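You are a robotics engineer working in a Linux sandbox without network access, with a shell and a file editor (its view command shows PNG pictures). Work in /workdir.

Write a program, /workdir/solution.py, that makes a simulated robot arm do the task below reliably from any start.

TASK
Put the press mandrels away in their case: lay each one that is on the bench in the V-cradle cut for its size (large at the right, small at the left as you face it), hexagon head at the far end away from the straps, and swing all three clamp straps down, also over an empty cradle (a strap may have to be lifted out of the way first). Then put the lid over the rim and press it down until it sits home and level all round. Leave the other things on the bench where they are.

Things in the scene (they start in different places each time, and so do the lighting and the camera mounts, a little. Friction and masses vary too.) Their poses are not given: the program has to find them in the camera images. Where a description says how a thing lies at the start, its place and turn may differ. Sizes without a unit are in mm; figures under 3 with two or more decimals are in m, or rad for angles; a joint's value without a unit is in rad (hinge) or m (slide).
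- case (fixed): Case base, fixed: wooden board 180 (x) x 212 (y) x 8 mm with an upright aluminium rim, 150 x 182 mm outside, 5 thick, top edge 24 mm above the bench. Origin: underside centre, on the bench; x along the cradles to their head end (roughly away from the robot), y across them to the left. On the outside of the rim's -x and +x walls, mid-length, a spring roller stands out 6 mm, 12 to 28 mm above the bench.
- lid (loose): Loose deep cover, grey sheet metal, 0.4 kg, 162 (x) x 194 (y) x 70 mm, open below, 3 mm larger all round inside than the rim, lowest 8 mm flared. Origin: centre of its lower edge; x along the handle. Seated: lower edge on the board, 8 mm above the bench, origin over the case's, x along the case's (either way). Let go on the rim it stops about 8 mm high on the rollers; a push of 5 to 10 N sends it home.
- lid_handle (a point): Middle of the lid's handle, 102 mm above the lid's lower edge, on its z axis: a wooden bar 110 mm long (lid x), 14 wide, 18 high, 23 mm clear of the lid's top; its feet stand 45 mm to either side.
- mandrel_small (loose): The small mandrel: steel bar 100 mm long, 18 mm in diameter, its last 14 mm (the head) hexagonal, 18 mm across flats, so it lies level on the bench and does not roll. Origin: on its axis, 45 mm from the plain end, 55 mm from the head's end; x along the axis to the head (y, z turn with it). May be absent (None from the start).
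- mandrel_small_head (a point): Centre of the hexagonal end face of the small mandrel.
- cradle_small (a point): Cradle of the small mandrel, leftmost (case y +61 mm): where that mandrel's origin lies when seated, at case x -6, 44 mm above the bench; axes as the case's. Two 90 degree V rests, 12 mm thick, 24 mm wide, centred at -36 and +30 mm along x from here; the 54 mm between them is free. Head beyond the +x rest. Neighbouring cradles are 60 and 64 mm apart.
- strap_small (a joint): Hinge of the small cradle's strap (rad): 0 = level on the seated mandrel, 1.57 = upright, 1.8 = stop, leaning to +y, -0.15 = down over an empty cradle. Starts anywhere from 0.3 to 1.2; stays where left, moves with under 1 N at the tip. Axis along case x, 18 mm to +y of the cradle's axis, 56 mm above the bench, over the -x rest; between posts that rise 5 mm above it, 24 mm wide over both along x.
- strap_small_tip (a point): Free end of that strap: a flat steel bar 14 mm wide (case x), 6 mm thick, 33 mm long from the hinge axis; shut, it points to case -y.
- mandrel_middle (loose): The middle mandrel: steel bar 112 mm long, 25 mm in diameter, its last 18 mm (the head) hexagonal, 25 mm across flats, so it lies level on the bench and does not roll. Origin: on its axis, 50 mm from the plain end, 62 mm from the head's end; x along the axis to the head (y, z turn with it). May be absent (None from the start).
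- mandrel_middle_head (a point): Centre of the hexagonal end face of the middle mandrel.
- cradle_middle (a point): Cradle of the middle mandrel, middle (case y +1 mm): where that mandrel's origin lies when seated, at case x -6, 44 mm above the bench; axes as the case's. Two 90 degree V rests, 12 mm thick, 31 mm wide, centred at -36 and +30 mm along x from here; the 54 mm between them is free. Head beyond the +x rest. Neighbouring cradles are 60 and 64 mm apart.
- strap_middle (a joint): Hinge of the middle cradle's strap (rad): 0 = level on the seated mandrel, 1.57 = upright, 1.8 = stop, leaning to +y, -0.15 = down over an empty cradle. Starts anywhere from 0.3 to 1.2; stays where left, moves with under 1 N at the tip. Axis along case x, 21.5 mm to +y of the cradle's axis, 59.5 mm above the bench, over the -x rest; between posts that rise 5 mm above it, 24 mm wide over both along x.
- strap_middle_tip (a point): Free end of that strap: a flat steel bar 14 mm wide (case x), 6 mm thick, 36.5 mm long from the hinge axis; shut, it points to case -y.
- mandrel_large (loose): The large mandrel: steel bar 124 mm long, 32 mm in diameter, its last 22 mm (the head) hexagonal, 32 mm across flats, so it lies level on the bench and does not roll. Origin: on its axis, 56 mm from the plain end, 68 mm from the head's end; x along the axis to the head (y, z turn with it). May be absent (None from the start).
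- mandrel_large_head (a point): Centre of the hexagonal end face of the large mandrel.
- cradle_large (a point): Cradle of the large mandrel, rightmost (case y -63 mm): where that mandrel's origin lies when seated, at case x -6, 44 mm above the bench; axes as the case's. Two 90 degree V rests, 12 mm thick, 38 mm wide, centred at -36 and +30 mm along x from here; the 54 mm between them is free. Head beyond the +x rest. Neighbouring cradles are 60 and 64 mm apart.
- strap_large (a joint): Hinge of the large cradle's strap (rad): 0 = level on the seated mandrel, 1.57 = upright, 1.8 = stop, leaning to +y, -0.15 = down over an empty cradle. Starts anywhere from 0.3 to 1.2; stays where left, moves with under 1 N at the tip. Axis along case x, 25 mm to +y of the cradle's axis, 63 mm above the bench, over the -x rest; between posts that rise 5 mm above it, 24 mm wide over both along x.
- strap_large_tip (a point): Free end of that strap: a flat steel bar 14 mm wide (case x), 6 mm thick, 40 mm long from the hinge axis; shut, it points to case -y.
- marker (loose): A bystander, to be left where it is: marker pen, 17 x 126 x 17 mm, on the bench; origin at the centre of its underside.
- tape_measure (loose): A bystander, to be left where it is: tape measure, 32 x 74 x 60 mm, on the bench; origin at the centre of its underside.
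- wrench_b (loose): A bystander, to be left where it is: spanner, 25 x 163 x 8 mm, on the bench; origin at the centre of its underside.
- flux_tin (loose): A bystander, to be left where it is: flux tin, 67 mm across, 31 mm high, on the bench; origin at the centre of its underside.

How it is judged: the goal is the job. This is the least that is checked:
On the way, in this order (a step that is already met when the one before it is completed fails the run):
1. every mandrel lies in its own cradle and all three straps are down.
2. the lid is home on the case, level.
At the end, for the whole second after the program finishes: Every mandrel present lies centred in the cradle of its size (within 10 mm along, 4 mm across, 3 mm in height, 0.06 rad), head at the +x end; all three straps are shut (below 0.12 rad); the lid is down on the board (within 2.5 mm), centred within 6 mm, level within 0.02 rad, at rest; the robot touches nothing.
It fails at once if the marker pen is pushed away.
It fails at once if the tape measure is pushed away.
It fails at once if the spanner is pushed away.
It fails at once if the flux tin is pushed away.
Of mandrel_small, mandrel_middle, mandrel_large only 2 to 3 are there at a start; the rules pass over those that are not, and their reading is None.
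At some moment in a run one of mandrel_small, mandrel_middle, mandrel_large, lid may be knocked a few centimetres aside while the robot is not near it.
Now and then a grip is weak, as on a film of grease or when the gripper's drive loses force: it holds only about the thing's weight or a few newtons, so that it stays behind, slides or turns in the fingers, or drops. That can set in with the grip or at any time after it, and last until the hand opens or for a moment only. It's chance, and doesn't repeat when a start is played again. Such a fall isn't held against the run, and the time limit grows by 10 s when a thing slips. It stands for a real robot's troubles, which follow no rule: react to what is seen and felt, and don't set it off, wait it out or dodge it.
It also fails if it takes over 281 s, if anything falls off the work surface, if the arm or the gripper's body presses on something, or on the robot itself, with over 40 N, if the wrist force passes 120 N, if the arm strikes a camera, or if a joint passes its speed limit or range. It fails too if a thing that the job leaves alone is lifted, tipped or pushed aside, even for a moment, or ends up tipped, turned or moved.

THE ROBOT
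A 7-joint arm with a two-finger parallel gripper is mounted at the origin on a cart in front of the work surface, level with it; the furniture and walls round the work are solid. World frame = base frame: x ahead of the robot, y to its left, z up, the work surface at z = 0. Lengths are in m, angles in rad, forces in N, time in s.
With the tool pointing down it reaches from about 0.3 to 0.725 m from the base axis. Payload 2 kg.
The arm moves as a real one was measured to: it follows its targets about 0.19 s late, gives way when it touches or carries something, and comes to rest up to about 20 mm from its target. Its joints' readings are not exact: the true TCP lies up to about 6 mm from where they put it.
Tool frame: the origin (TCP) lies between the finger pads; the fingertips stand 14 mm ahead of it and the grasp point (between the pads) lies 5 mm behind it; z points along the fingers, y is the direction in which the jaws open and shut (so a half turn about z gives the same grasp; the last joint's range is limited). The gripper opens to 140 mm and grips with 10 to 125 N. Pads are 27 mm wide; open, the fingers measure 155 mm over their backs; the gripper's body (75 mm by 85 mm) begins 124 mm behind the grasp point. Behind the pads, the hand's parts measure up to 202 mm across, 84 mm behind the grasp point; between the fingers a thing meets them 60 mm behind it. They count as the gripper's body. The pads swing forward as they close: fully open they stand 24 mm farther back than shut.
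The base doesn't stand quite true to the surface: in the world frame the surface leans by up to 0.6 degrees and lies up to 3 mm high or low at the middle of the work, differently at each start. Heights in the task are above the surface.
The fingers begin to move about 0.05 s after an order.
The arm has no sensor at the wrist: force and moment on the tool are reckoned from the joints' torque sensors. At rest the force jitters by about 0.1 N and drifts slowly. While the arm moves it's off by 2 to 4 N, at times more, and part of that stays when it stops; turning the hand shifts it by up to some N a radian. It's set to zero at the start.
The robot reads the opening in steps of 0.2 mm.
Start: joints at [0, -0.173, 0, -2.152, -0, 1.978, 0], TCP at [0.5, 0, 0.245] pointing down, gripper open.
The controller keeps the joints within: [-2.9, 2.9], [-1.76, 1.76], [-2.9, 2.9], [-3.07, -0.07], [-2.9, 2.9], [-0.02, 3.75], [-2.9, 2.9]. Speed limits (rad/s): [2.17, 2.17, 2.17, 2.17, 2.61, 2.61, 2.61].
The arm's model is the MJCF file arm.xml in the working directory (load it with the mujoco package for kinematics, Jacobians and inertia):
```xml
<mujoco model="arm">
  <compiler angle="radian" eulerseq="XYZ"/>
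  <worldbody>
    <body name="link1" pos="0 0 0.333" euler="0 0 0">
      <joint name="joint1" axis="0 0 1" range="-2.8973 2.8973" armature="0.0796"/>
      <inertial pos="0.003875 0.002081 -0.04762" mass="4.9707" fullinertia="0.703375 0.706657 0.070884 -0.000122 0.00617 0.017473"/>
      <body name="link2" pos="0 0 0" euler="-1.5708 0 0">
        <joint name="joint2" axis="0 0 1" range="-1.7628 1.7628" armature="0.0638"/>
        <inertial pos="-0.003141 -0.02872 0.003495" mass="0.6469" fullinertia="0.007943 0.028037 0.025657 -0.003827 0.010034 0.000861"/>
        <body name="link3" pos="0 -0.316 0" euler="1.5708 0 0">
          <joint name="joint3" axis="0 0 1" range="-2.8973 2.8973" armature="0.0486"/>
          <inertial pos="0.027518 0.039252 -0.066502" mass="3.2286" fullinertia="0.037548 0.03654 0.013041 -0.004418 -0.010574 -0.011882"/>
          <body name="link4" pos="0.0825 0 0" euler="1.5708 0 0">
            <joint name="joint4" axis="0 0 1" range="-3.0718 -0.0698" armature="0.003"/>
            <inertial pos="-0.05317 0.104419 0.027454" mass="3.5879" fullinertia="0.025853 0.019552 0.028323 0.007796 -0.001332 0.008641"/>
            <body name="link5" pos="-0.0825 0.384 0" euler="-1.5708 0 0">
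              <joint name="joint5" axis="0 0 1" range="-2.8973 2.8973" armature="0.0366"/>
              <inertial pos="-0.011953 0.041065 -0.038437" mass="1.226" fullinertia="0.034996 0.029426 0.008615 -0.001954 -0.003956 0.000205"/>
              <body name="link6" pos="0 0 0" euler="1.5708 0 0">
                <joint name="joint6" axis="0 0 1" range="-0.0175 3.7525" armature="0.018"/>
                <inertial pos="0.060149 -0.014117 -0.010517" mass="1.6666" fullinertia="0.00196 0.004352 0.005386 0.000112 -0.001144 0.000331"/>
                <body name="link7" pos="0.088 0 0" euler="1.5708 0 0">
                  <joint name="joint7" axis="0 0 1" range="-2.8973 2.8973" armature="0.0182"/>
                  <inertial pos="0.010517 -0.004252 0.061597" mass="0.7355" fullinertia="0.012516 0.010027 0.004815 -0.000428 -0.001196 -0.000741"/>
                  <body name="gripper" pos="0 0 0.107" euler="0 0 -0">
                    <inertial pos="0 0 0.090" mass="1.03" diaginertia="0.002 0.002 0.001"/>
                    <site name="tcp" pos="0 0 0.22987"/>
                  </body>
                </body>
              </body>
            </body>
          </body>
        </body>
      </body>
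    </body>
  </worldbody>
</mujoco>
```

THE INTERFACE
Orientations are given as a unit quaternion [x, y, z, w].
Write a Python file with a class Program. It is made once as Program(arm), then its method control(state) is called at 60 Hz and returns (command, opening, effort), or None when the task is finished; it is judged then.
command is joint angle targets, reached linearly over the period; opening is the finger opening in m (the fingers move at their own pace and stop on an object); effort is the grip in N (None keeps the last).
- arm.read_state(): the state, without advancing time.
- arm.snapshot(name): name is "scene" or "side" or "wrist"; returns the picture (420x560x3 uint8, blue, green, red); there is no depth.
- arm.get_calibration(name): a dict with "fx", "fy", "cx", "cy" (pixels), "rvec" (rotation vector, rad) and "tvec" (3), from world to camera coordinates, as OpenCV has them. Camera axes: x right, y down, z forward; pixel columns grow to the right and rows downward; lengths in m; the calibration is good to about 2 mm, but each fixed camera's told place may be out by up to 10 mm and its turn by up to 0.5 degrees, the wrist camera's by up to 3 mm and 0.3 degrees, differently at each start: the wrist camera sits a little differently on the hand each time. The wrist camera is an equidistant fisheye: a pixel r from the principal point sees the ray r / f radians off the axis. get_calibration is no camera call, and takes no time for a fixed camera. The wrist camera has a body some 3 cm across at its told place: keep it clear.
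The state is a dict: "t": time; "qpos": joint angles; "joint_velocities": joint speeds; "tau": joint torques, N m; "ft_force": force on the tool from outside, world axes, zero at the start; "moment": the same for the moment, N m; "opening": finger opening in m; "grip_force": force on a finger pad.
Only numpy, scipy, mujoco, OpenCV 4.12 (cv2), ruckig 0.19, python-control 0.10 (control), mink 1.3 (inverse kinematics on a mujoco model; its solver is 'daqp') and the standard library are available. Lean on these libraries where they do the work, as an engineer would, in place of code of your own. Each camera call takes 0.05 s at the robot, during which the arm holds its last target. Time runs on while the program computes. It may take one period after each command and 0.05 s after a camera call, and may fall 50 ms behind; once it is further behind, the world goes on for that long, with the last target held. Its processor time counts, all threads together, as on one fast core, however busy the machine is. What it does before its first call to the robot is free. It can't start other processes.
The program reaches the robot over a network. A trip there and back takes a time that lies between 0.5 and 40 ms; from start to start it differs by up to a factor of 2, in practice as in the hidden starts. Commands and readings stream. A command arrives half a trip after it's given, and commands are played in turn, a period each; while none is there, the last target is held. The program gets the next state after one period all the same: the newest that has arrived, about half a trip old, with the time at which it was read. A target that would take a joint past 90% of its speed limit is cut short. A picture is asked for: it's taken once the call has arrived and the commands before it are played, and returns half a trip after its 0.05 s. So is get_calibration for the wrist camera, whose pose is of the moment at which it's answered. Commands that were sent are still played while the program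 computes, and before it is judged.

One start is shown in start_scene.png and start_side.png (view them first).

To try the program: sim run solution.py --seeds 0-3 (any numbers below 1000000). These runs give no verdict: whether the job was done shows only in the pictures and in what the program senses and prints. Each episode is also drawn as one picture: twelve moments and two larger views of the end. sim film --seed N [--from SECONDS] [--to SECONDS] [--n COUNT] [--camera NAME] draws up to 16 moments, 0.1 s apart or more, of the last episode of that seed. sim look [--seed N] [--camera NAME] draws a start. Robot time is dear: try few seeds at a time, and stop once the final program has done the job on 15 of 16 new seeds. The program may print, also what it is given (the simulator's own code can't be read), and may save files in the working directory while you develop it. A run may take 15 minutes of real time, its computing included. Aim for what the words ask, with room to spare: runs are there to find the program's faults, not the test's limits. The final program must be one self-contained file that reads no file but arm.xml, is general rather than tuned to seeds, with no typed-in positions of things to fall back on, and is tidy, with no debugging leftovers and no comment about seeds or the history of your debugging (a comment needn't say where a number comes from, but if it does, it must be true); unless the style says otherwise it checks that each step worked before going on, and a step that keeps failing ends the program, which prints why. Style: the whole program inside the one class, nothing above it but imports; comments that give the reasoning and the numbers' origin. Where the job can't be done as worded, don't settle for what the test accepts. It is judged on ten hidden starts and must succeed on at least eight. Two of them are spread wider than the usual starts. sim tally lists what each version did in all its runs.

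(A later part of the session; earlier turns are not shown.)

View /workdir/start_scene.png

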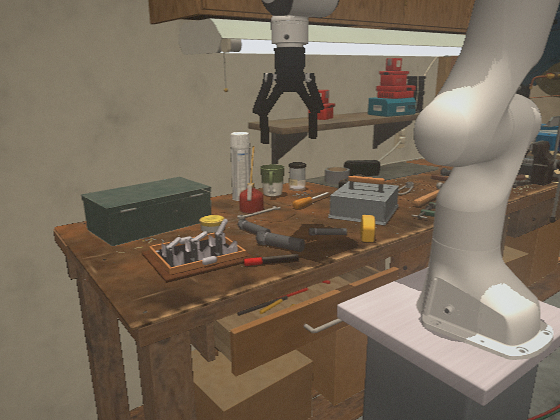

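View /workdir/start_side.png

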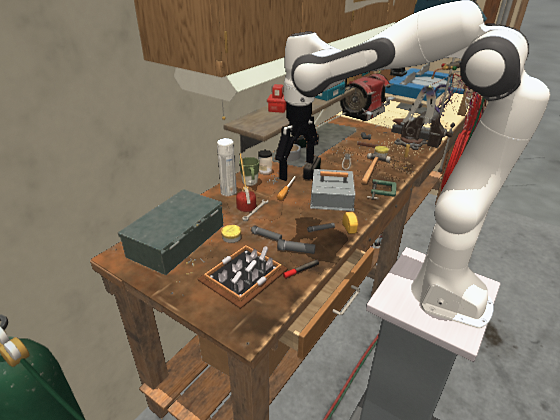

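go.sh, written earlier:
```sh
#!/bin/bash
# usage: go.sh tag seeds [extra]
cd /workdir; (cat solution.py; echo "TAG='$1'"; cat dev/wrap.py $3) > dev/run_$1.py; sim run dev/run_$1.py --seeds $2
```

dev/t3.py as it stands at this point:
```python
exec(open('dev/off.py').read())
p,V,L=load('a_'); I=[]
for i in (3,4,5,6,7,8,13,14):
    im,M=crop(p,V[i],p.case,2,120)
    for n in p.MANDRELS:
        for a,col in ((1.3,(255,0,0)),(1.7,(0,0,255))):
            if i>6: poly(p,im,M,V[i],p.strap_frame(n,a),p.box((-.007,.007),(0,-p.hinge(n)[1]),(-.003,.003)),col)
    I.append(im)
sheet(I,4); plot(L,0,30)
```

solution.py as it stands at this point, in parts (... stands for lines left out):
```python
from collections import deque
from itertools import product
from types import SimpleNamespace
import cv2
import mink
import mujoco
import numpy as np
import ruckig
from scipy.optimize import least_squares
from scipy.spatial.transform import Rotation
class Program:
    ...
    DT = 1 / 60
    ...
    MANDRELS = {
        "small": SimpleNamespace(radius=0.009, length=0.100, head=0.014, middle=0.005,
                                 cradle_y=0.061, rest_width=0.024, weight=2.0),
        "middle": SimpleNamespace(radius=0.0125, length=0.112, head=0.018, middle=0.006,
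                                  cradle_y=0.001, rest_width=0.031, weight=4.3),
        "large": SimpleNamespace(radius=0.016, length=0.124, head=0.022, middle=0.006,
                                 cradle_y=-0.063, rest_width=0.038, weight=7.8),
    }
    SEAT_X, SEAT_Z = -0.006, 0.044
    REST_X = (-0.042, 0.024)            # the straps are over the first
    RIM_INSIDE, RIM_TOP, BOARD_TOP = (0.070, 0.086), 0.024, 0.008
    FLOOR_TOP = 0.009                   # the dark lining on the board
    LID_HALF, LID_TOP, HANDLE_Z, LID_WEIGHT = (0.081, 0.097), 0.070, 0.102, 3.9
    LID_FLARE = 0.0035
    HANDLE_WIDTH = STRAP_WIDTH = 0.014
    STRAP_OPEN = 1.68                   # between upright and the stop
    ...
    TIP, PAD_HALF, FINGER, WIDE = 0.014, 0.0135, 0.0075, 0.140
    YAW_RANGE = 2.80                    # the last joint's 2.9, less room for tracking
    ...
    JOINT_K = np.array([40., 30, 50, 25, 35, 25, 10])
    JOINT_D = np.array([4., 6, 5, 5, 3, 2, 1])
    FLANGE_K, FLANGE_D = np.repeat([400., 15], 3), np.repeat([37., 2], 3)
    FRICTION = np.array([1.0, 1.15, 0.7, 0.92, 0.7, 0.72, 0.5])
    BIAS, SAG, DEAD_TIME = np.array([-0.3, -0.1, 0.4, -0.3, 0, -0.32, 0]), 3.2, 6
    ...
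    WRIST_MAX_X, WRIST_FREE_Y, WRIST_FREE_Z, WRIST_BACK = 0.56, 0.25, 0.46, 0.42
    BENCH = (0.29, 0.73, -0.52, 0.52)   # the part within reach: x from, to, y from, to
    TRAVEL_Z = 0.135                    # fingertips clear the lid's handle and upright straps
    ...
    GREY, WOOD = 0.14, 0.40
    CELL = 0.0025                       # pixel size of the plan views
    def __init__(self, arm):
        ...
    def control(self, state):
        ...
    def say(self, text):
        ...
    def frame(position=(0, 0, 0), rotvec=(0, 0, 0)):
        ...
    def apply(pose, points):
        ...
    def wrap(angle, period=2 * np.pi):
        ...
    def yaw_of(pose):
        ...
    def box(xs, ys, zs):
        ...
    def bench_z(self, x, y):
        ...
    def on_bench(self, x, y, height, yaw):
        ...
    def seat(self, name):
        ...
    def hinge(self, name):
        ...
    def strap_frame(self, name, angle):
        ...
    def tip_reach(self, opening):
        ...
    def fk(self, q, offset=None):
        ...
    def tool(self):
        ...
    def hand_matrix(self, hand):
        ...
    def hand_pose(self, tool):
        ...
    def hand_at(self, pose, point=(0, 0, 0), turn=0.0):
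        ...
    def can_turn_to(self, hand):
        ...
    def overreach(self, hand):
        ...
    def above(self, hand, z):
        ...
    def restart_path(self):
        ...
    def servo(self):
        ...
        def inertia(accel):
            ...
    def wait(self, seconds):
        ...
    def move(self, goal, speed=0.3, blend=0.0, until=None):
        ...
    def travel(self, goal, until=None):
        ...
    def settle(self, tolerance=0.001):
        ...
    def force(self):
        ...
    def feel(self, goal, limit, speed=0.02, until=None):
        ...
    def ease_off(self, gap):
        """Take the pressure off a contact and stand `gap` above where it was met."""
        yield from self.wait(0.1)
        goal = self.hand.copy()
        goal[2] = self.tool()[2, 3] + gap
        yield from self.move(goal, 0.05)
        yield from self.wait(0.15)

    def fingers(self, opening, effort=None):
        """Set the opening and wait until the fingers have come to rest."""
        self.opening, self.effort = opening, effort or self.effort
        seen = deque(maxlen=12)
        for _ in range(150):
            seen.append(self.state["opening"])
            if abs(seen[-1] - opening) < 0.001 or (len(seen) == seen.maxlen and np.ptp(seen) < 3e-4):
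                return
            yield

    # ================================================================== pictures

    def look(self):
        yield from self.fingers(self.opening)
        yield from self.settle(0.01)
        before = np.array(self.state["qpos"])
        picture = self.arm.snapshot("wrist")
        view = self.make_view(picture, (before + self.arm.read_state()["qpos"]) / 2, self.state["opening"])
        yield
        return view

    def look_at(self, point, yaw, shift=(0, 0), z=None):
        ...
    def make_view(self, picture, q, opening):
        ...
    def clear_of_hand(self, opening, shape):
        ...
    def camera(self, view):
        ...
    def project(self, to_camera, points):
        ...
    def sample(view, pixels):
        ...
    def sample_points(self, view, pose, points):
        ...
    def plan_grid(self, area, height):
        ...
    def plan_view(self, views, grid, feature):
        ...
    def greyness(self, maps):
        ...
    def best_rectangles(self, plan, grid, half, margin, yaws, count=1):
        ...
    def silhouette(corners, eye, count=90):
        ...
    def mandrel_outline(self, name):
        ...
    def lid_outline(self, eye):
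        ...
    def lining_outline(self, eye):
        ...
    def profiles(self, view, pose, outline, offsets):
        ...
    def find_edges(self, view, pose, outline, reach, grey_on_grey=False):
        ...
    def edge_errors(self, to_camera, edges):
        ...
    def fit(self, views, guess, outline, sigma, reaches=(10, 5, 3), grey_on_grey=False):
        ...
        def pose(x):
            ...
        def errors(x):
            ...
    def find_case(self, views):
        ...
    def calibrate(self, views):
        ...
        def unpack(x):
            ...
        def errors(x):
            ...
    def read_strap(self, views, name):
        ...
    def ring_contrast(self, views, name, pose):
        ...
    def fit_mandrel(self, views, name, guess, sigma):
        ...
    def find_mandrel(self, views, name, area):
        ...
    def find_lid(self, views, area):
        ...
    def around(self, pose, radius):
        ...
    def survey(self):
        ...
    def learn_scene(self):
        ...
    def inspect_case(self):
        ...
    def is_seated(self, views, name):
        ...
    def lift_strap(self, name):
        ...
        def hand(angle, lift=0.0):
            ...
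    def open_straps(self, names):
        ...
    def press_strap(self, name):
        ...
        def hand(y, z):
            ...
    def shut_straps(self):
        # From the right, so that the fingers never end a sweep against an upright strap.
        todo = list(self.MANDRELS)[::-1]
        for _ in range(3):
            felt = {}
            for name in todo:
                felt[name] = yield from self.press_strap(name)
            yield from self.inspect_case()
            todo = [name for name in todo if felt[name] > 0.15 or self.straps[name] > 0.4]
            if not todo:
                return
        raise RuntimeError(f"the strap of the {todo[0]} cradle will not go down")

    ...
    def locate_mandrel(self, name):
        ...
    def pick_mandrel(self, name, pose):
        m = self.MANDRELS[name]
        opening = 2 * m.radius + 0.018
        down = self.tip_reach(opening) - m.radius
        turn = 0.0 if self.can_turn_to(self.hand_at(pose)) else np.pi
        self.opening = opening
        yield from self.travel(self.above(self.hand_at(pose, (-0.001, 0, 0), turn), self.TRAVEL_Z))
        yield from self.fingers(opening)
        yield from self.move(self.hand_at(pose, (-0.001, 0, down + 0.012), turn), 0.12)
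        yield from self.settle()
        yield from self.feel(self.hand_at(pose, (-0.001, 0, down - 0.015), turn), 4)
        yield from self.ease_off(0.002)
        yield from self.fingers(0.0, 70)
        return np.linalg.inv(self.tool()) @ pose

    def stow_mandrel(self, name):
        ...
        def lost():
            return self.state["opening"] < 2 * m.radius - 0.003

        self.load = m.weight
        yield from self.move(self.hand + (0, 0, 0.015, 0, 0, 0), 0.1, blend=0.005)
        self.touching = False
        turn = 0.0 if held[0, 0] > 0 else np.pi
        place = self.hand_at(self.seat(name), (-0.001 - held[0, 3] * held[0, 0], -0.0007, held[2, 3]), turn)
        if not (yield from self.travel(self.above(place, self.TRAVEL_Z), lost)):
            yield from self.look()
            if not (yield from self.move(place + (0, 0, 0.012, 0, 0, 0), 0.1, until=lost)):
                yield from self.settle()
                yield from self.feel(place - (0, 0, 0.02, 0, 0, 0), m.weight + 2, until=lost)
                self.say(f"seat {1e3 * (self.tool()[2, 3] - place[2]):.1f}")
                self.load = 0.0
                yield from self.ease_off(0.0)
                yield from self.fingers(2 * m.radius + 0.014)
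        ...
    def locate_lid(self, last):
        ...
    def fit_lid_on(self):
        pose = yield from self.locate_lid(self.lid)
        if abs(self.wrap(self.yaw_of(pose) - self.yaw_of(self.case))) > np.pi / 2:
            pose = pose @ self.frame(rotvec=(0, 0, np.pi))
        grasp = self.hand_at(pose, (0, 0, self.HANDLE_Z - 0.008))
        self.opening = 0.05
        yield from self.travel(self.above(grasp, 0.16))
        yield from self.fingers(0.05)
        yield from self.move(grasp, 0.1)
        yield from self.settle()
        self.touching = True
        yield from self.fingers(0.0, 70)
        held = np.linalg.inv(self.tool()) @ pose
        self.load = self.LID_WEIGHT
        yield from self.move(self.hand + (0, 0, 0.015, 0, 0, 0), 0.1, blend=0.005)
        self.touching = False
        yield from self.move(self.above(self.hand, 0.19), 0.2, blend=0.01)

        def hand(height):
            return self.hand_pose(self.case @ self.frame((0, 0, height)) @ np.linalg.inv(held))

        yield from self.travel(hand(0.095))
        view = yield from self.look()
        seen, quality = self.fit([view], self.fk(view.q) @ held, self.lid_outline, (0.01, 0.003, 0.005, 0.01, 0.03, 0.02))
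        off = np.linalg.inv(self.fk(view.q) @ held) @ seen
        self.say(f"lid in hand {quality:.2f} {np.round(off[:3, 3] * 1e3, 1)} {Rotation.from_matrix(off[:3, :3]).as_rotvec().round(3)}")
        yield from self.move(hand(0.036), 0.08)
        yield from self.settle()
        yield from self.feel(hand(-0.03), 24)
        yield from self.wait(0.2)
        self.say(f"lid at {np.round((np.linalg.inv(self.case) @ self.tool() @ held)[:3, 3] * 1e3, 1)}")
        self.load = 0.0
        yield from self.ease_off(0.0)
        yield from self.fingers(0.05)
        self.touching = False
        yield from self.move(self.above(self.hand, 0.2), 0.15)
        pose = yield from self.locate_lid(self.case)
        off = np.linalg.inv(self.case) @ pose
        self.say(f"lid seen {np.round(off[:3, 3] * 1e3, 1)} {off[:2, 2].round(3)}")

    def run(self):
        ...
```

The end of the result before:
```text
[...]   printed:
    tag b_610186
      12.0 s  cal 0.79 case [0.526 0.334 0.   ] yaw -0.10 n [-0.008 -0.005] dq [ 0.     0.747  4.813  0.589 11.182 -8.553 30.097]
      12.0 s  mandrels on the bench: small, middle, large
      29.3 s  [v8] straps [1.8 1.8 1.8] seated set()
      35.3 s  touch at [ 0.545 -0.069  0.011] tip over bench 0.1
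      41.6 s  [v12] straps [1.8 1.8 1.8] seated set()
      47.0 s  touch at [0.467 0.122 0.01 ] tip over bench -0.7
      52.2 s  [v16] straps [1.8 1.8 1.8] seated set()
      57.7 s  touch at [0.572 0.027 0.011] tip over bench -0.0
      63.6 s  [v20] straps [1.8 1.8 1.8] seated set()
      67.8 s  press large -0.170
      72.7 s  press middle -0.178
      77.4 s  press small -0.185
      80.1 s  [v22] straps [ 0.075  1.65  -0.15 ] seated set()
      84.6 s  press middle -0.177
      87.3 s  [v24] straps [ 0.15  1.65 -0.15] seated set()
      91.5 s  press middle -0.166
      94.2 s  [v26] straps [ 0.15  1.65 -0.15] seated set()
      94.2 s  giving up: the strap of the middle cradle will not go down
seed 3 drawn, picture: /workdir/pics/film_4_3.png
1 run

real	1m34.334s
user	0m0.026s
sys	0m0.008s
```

```bash
cd /workdir; cat > dev/t3.py <<'EOF'
exec(open('dev/off.py').read())
p,V,L=load('b_'); I=[]
for i in (7,8,21,22,23,24,25,26):
    im,M=crop(p,V[i],p.case,2,120)
    I.append(im)
sheet(I,4); plot(L,32,50)
EOF
python dev/t3.py; sim film --seed 3 --from 34 --to 39 --n 12 --camera wrist
```

View /workdir/s.png

View /workdir/w.png

```text
picture: /workdir/pics/part_2_3.png
```

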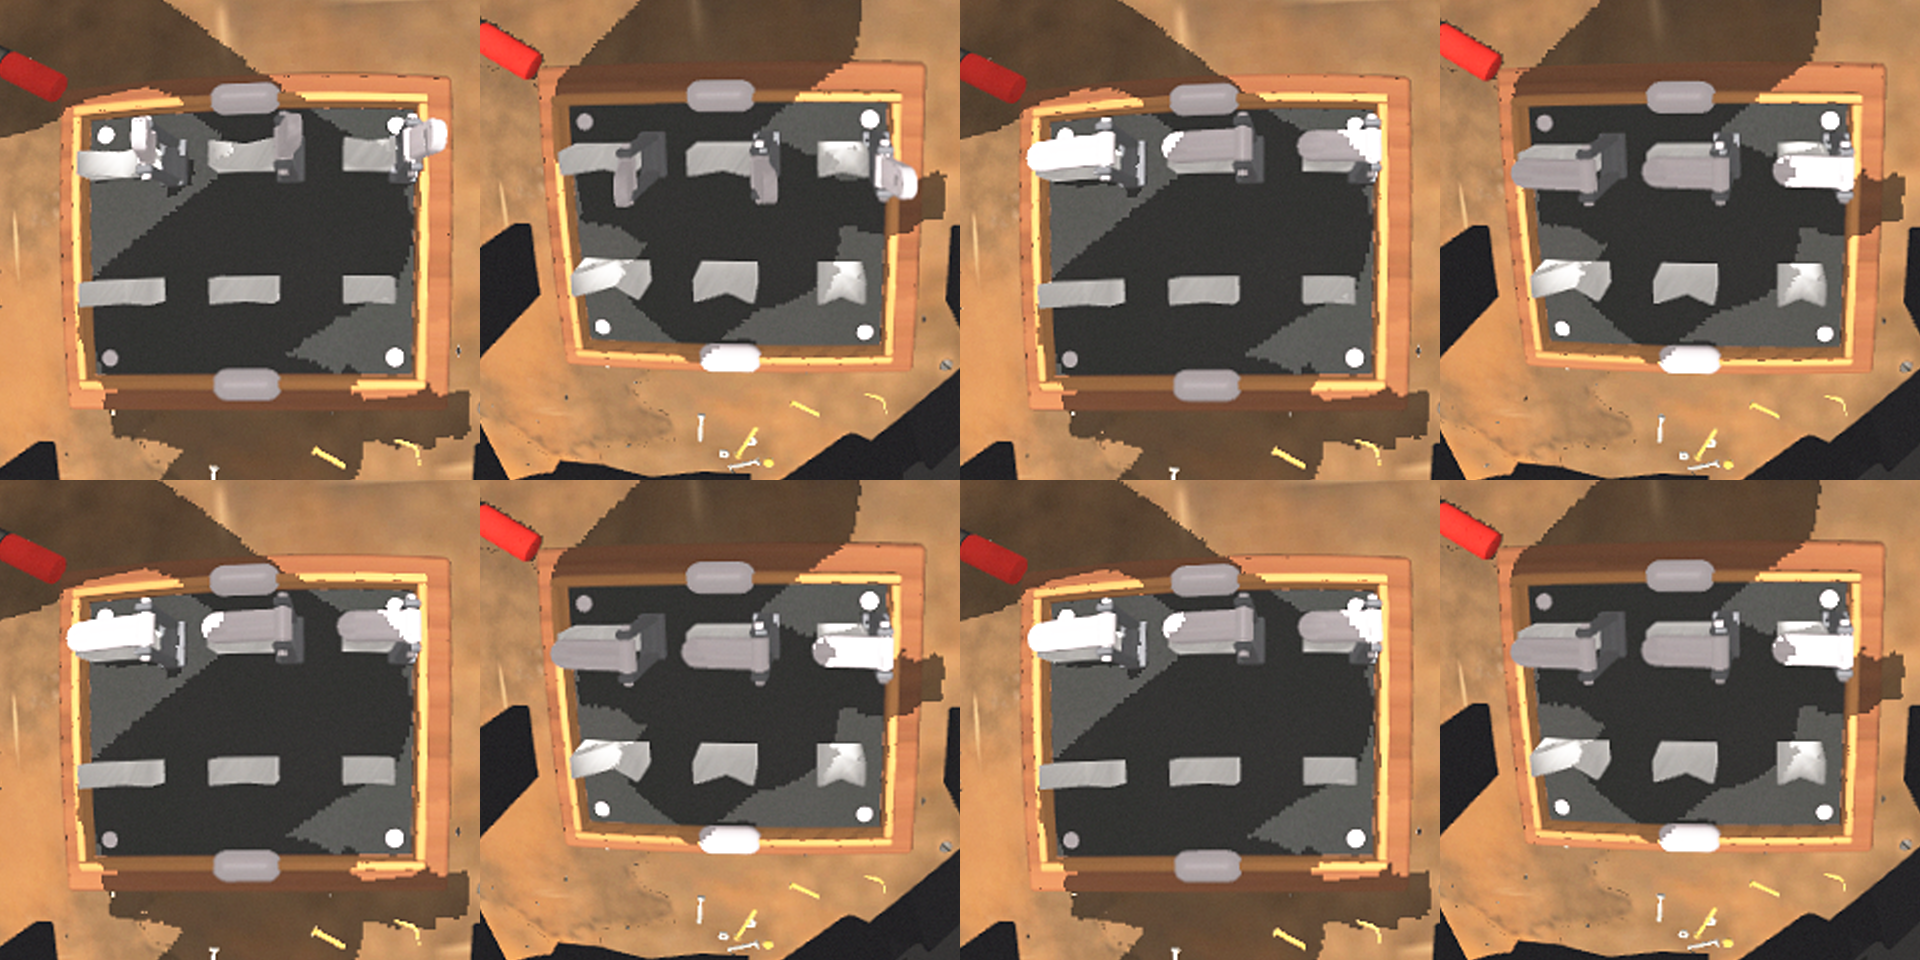

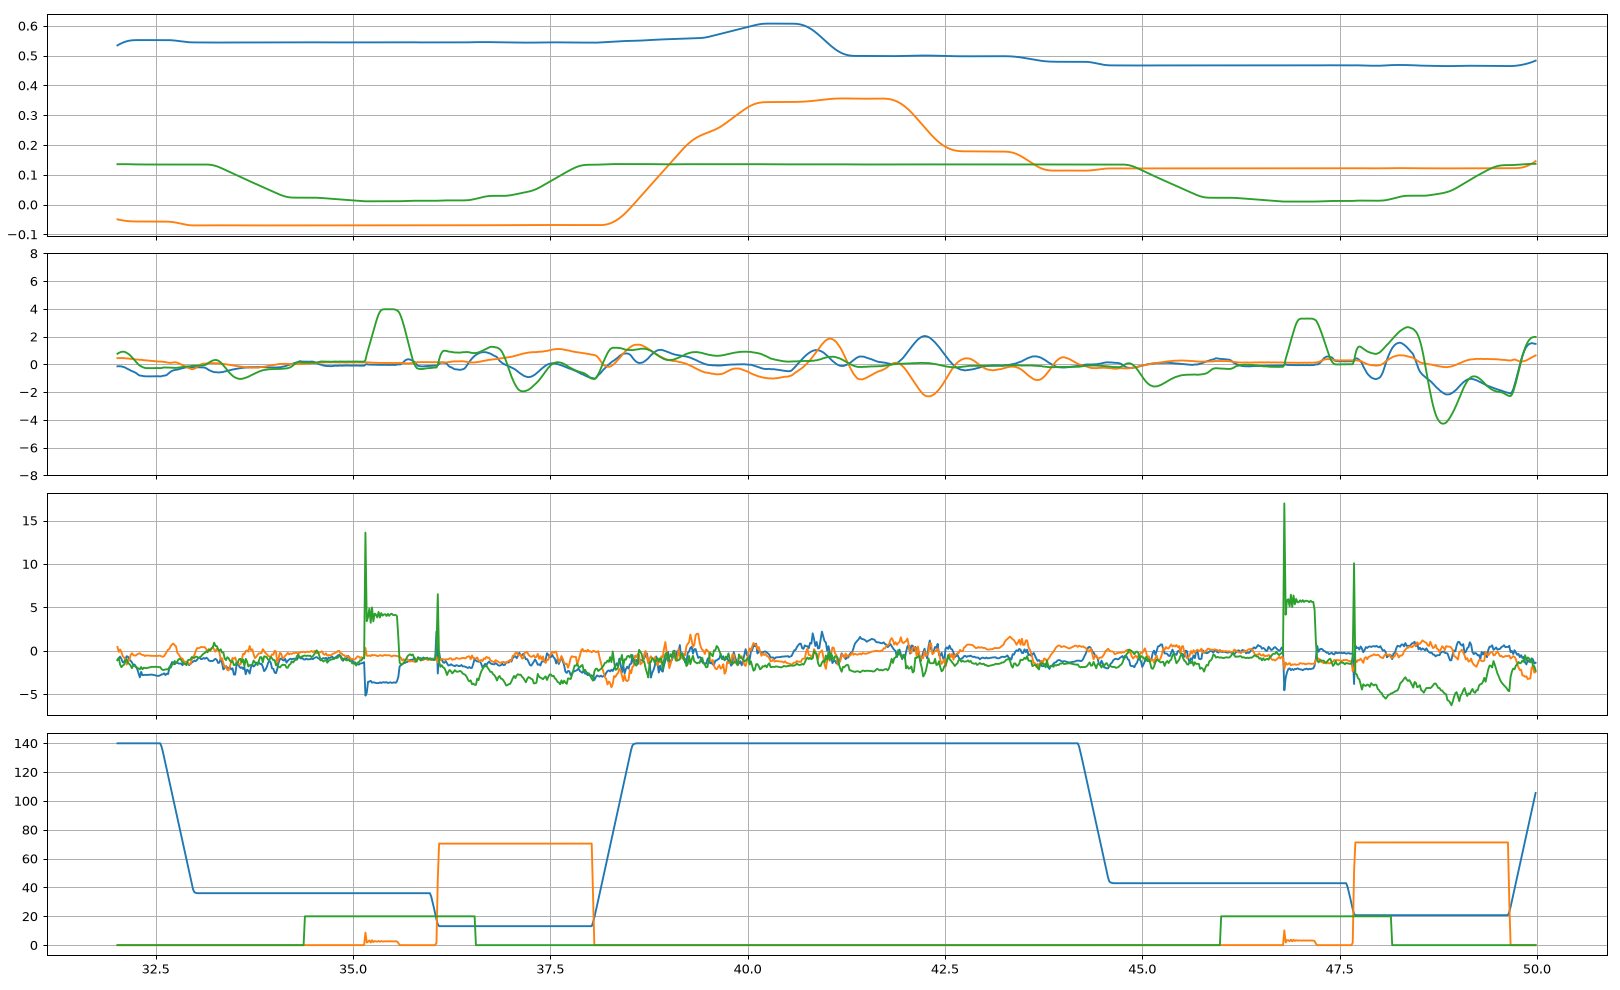

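```bash
cd /workdir; python - <<'EOF'
s=open('solution.py').read()
s=s.replace('''self.state["opening"] < 2 * m.radius - 0.003''','''self.state["opening"] < 2 * m.radius - 0.010''')
s=s.replace('''if felt[name] > 0.15 or self.straps[name] > 0.4]''','''if felt[name] > 0.15]''')
a=s.index("    def fingers("); b=s.index("    # ================================================================== pictures")
s=s[:a]+'''    def fingers(self, opening, effort=None, speed=0.25):
        """Set the opening and wait until the fingers have come to rest."""
        self.effort = effort or self.effort
        start = self.state["opening"]
        for self.opening in np.linspace(start, opening, int(abs(opening - start) / speed / self.DT) + 2)[1:]:
            yield
        seen = deque(maxlen=12)
        for _ in range(150):
            seen.append(self.state["opening"])
            if abs(seen[-1] - opening) < 0.001 or (len(seen) == seen.maxlen and np.ptp(seen) < 3e-4):
                return
            yield

'''+s[b:]
s=s.replace("self.fingers(0.0, 70)","self.fingers(0.0, 70, 0.08)").replace("self.fingers(2 * m.radius + 0.014)","self.fingers(2 * m.radius + 0.014, speed=0.05)")
s=s.replace('''        yield from self.fingers(self.opening)
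        yield from self.settle(0.01)''','''        yield from self.settle(0.01)''')
open('solution.py','w').write(s)
EOF
time dev/go.sh c 3-5
```

```text
seed 3: ran (118.22 s, 1.37 s of it while the program computed)
  peaks (forces smoothed over 0.04 s; joint_speed as a share of its limit): {'wrist_N': 28.34, 'joint_speed': 0.72}
  printed:
    tag c_610186
      12.0 s  cal 0.79 case [0.526 0.334 0.   ] yaw -0.10 n [-0.008 -0.005] dq [-0.     0.782  4.952  0.594 11.294 -8.552 30.017]
      12.0 s  mandrels on the bench: small, middle, large
      29.5 s  [v8] straps [1.8 1.8 1.8] seated set()
      35.5 s  touch at [ 0.545 -0.069  0.011] tip over bench 0.1
      42.1 s  seat -0.6
      42.1 s  touch at [0.53  0.395 0.05 ] tip over bench 35.7
      46.4 s  [v13] straps [1.8 1.8 1.8] seated set()
      51.8 s  touch at [0.467 0.122 0.01 ] tip over bench -0.8
      58.0 s  seat 0.1
      58.0 s  touch at [0.524 0.335 0.046] tip over bench 31.7
      62.6 s  [v18] straps [1.8 1.8 1.8] seated {'middle'}
      68.1 s  touch at [0.572 0.027 0.011] tip over bench -0.0
      74.7 s  seat -0.9
      74.7 s  touch at [0.519 0.271 0.041] tip over bench 27.5
      79.2 s  [v23] straps [1.8 1.8 1.8] seated {'middle', 'large', 'small'}
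      83.2 s  press large -0.049
      87.9 s  press middle -0.060
      92.8 s  press small -0.077
      95.5 s  [v25] straps [-0.075  0.075 -0.075] seated {'large'}
     107.8 s  lid in hand 0.99 [-0.7  1.  -0.6] [-0.     0.007  0.003]
     112.4 s  lid at [1.1 1.3 8. ]
     112.4 s  touch at [0.526 0.334 0.103] tip over bench 88.6
     116.8 s  lid seen [-0.2  1.1  8.7] [-0.002  0.001]
seed 4: ran (57.85 s, 0.89 s of it while the program computed)
  peaks (forces smoothed over 0.04 s; joint_speed as a share of its limit): {'wrist_N': 16.54, 'joint_speed': 0.53}
  printed:
    tag c_877852
      12.1 s  cal 0.77 case [ 0.503  0.3   -0.002] yaw -0.21 n [0.008 0.001] dq [  0.     -3.801   5.41  -12.515  11.644   1.671  31.416]
      12.1 s  mandrels on the bench: small, middle, large
      30.0 s  [v8] straps [1.425 1.8   1.8  ] seated set()
      38.8 s  [v10] straps [1.425 1.8   1.8  ] seated set()
      47.5 s  [v12] straps [1.425 1.8   1.8  ] seated set()
      56.5 s  [v14] straps [1.8 1.8 1.8] seated set()
      56.5 s  giving up: the strap of the small cradle will not stay up
seed 5: ran (119.52 s, 1.32 s of it while the program computed)
  peaks (forces smoothed over 0.04 s; joint_speed as a share of its limit): {'wrist_N': 28.58, 'joint_speed': 0.7}
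  printed:
    tag c_615897
      12.0 s  cal 0.76 case [ 0.462  0.353 -0.   ] yaw -0.14 n [ 0.001 -0.009] dq [-0.     1.586  2.277 -5.319 10.289 -2.252 28.131]
      12.0 s  mandrels on the bench: small, middle, large
      29.6 s  [v8] straps [1.8   1.8   1.725] seated set()
      35.5 s  touch at [0.496 0.115 0.011] tip over bench 0.9
      42.3 s  seat -1.3
      42.3 s  touch at [0.468 0.414 0.051] tip over bench 36.7
      46.6 s  [v13] straps [1.8   1.8   1.725] seated set()
      52.9 s  touch at [ 0.586 -0.09   0.009] tip over bench 1.2
      60.2 s  seat -2.5
      60.2 s  touch at [0.461 0.355 0.046] tip over bench 32.6
      64.8 s  [v18] straps [1.8   1.8   1.725] seated {'middle'}
      70.7 s  touch at [ 0.501 -0.033  0.009] tip over bench 1.1
      78.1 s  seat -1.9
      78.1 s  touch at [0.452 0.291 0.041] tip over bench 28.9
      82.7 s  [v23] straps [1.8   1.8   1.725] seated {'large'}
      86.6 s  press large 0.000
      91.2 s  press middle -0.003
      96.0 s  press small -0.008
      98.7 s  [v25] straps [0.    0.075 0.   ] seated {'middle', 'large'}
     109.2 s  lid in hand 0.83 [-0.3  0.2 -0.3] [ 0.    -0.001  0.001]
     113.7 s  lid at [1.1 1.5 6.8]
     113.7 s  touch at [0.463 0.354 0.101] tip over bench 87.3
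     118.1 s  lid seen [0.6 0.9 7.7] [-0.004 -0.002]
seed 3 drawn, picture: /workdir/pics/film_7_3.png
seed 4 drawn, picture: /workdir/pics/film_7_4.png
seed 5 drawn, picture: /workdir/pics/film_7_5.png
3 run

real	2m35.644s
user	0m0.030s
sys	0m0.002s
```

```bash
cd /workdir; cat > dev/t3.py <<'EOF'
exec(open('dev/off.py').read())
I=[]
for tag,idx in (('c_610186',(11,22,23,25)),('c_615897',(16,22,23,24)),('c_877852',(7,8,13,14))):
  p,V,L=load(tag)
  for i in idx:
    im,M=crop(p,V[i],p.case,2,120)
    I.append(im)
sheet(I,4)
EOF
python dev/t3.py
```

View /workdir/s.png

View /workdir/pics/film_7_5.png

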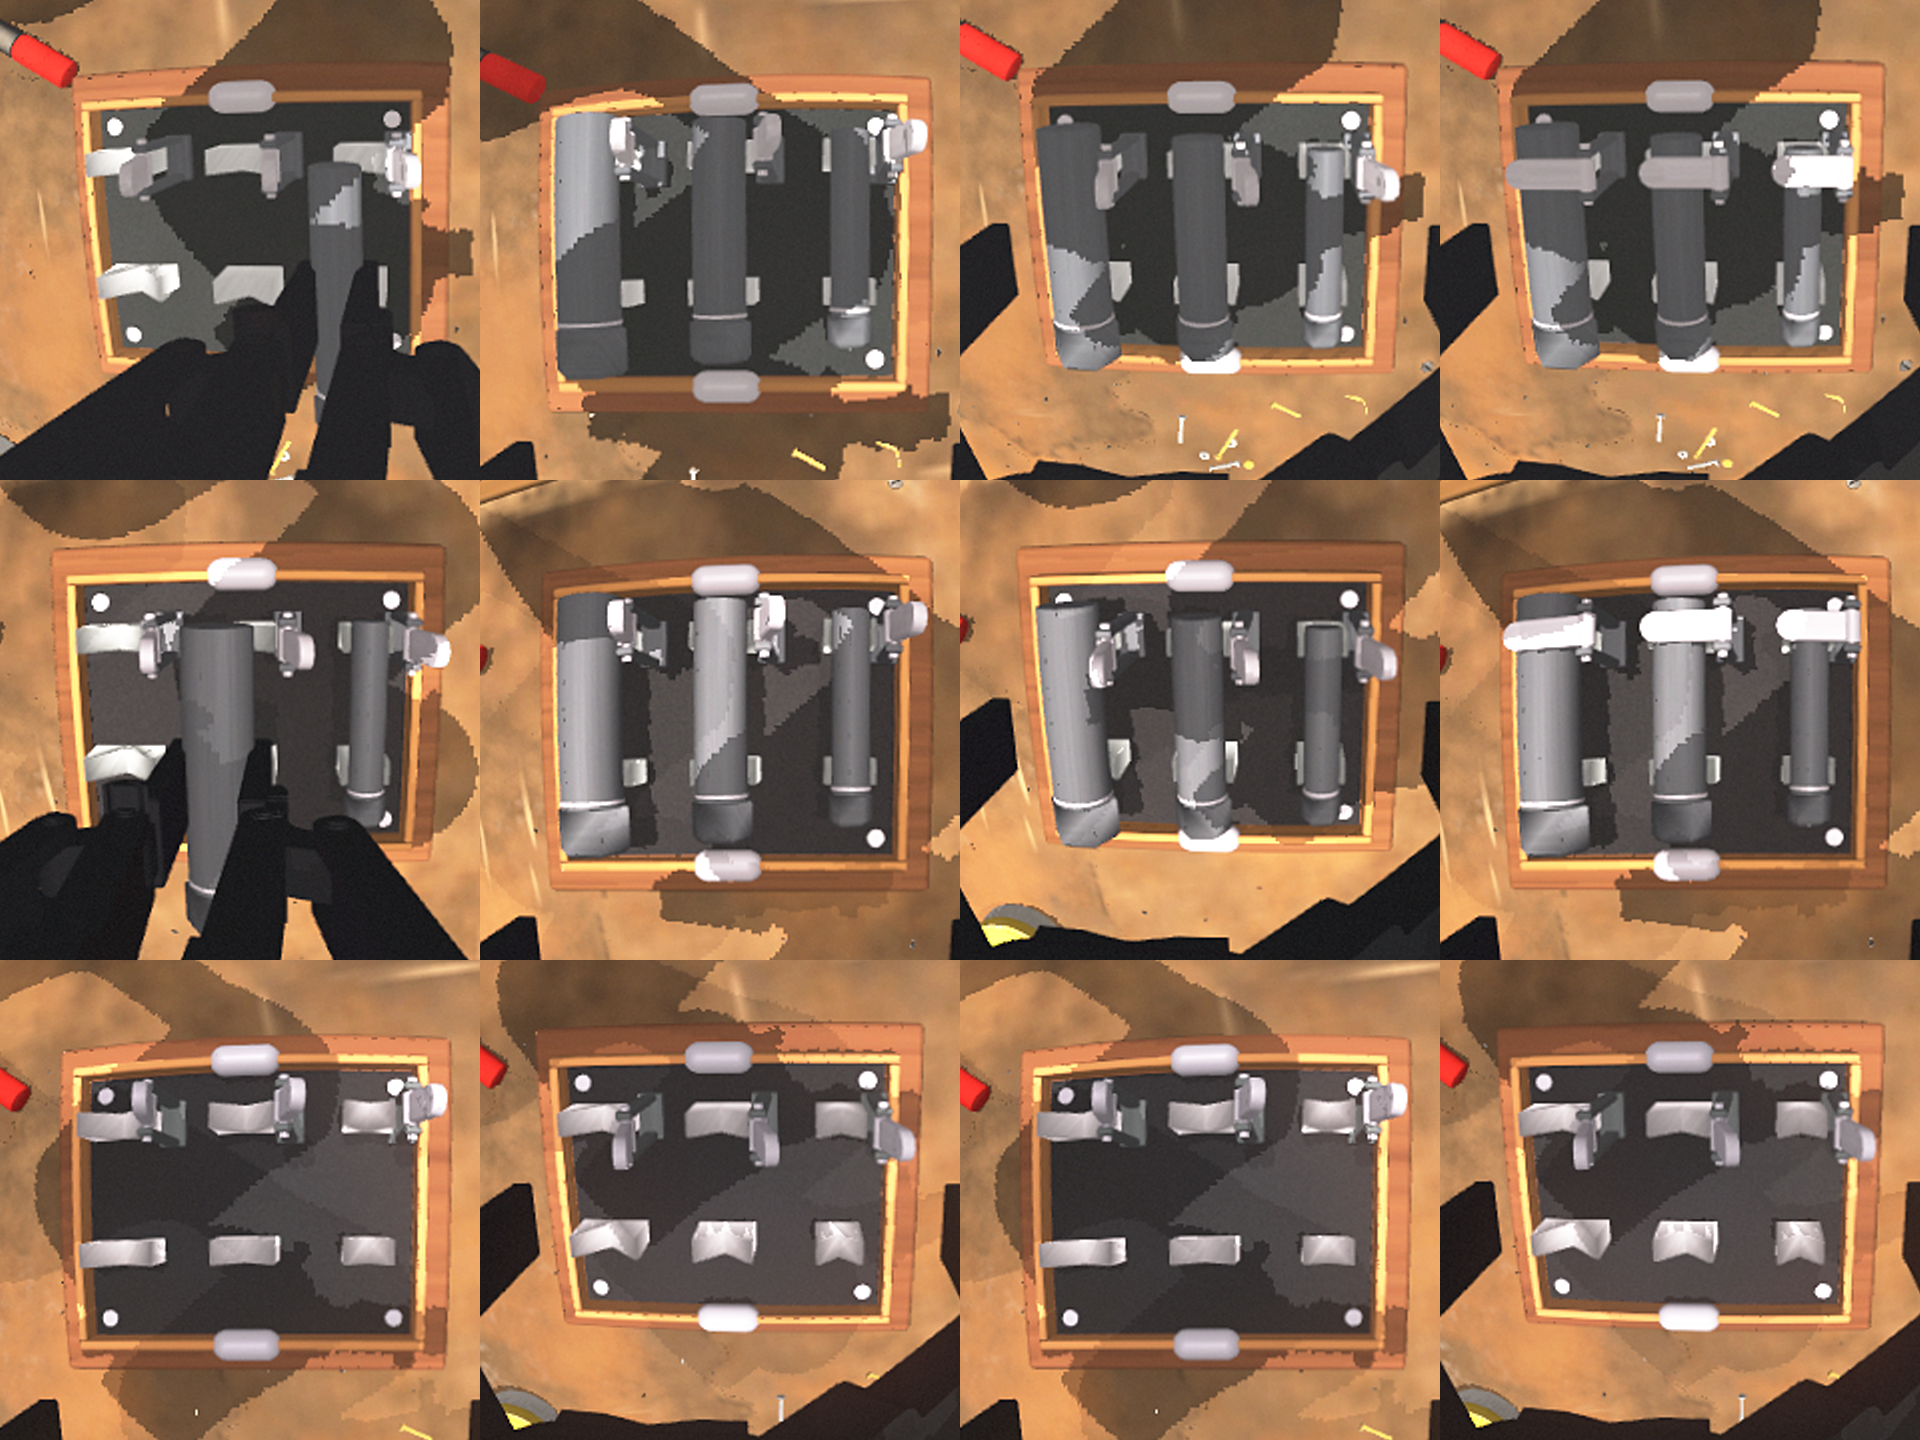

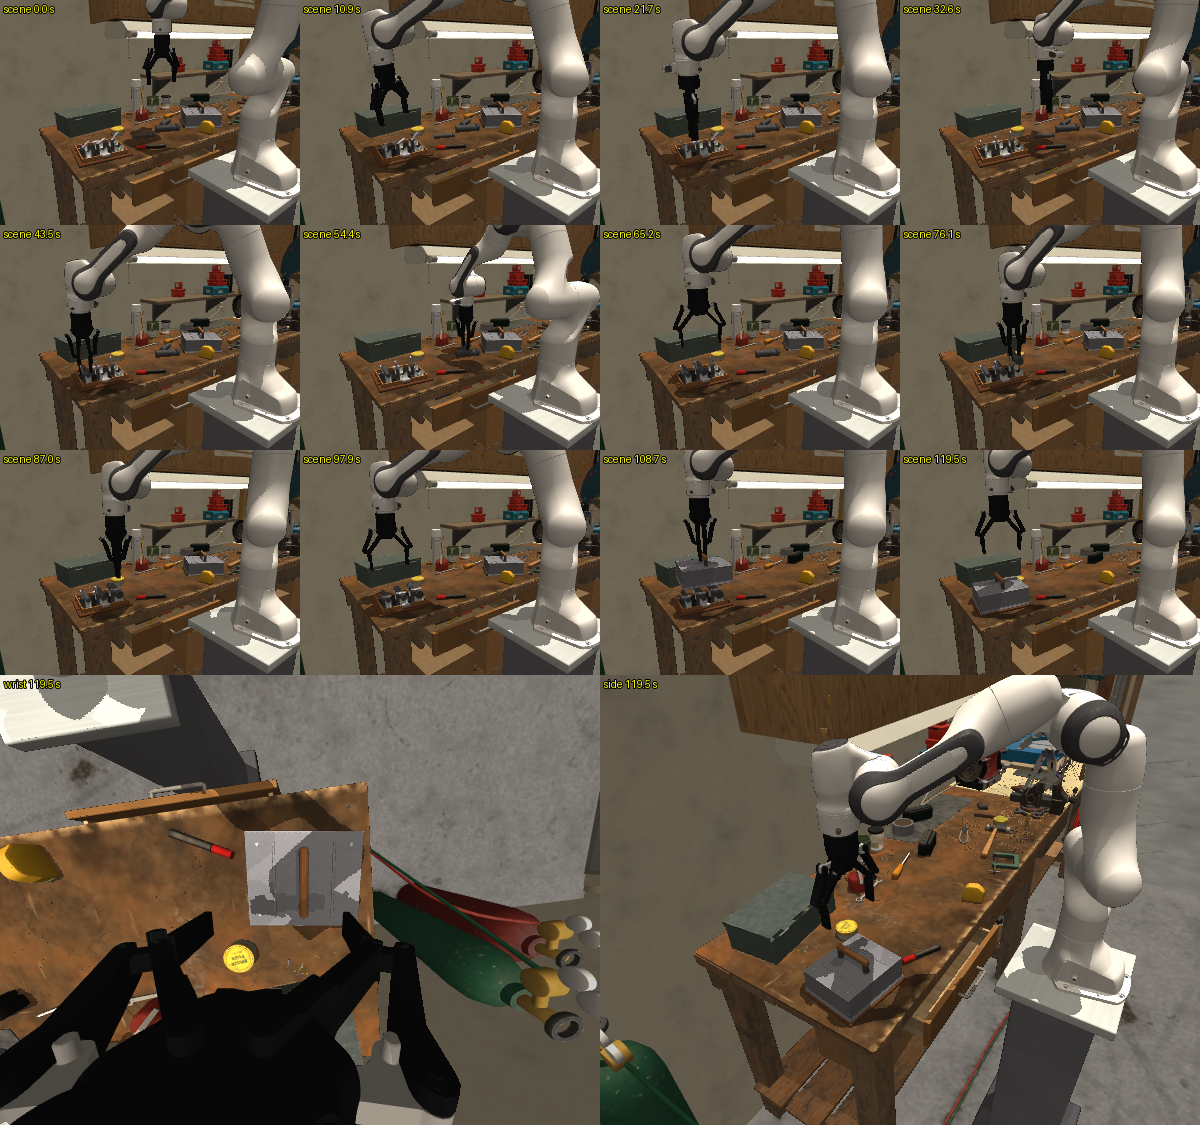

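```bash
cd /workdir; cat > dev/t4.py <<'EOF'
exec(open('dev/off.py').read())
I=[]
for tag in ('c_610186','c_615897'):
  p,V,L=load(tag)
  for i in (12,17,22,24):
    vs=V[i:i+2]; ims=[crop(p,v,p.case,4,100) for v in vs]
    for n in p.MANDRELS:
        seat=p.seat(n); pose,q=p.fit(vs,seat,p.mandrel_outline(n),(0.01,0.004,0.004,1e-6,.06,.06),(5,3),True); off=np.linalg.inv(seat)@pose
        print(tag,i,n,round(q,2),round(p.ring_contrast(vs,n,pose),2),off[:3,3]*1e3,off[1:3,0])
        for v,(im,M) in zip(vs,ims):
            e=p.find_edges(v,pose,p.mandrel_outline(n),3,True)
            for u in e.pixels@M[:,:2].T+M[:,2]: cv2.circle(im,tuple(np.int32(u)),2,(0,0,255),-1)
            for u in p.profiles(v,pose,p.mandrel_outline(n),(0,))[1]@M[:,:2].T+M[:,2]: cv2.circle(im,tuple(np.int32(u)),1,(0,255,0),-1)
    if i==22: I+=[x[0] for x in ims]
sheet(I,2)
EOF
python dev/t4.py
```

View /workdir/s.png

```text
c_610186 12 small 0.92 0.51 [-0.868  0.603 -0.975] [-0.004  0.063]
c_610186 12 middle 0.35 0.02 [ 1.33   3.688 15.809] [-0.049 -0.158]
c_610186 12 large 0.25 0.01 [  0.867  -3.395 -10.096] [0.011 0.019]
c_610186 17 small 0.91 0.46 [-0.829  0.574 -0.842] [-0.002  0.062]
c_610186 17 middle 0.85 0.63 [-0.757  0.522  1.18 ] [-0.005 -0.037]
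c_610186 17 large 0.21 0.0 [  0.622  -3.584 -10.444] [-0.012 -0.034]
c_610186 22 small 0.88 0.47 [-0.896  0.602 -0.216] [-0.     0.036]
c_610186 22 middle 0.88 0.6 [-0.685  0.455  0.672] [-0.005 -0.032]
c_610186 22 large 0.83 0.57 [-0.097  0.027 -0.603] [0.004 0.011]
c_610186 24 small 0.82 0.49 [-0.655  0.608 -1.364] [-0.003  0.073]
c_610186 24 middle 0.77 0.62 [-0.794  0.566  1.469] [-0.007 -0.053]
c_610186 24 large 0.8 0.56 [ 0.053  0.041 -0.509] [0.005 0.009]
c_615897 12 small 0.92 0.63 [-0.538  0.415 -2.925] [-0.004  0.083]
c_615897 12 middle 0.38 0.01 [ 1.407  3.794 10.726] [-0.028 -0.01 ]
c_615897 12 large 0.29 0.0 [  1.499  -3.17  -10.964] [ 0.002 -0.008]
c_615897 17 small 0.91 0.63 [-0.534  0.48  -2.625] [-0.002  0.069]
c_615897 17 middle 0.83 0.62 [-0.19  -0.349 -2.902] [0.003 0.026]
c_615897 17 large 0.29 0.01 [  1.459  -3.202 -10.841] [-0.009 -0.027]
c_615897 22 small 0.9 0.63 [-0.623  0.482 -2.63 ] [-0.     0.077]
c_615897 22 middle 0.79 0.35 [1.864 0.844 6.114] [0.008 0.048]
c_615897 22 large 0.83 0.41 [ 0.218 -0.311 -1.829] [-0.    -0.002]
c_615897 24 small 0.8 0.68 [-0.392  0.536 -4.005] [-0.002  0.114]
c_615897 24 middle 0.69 0.65 [ 0.092 -0.263 -2.255] [0.003 0.001]
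c_615897 24 large 0.76 0.43 [ 0.016 -0.479 -2.109] [0.006 0.009]
```

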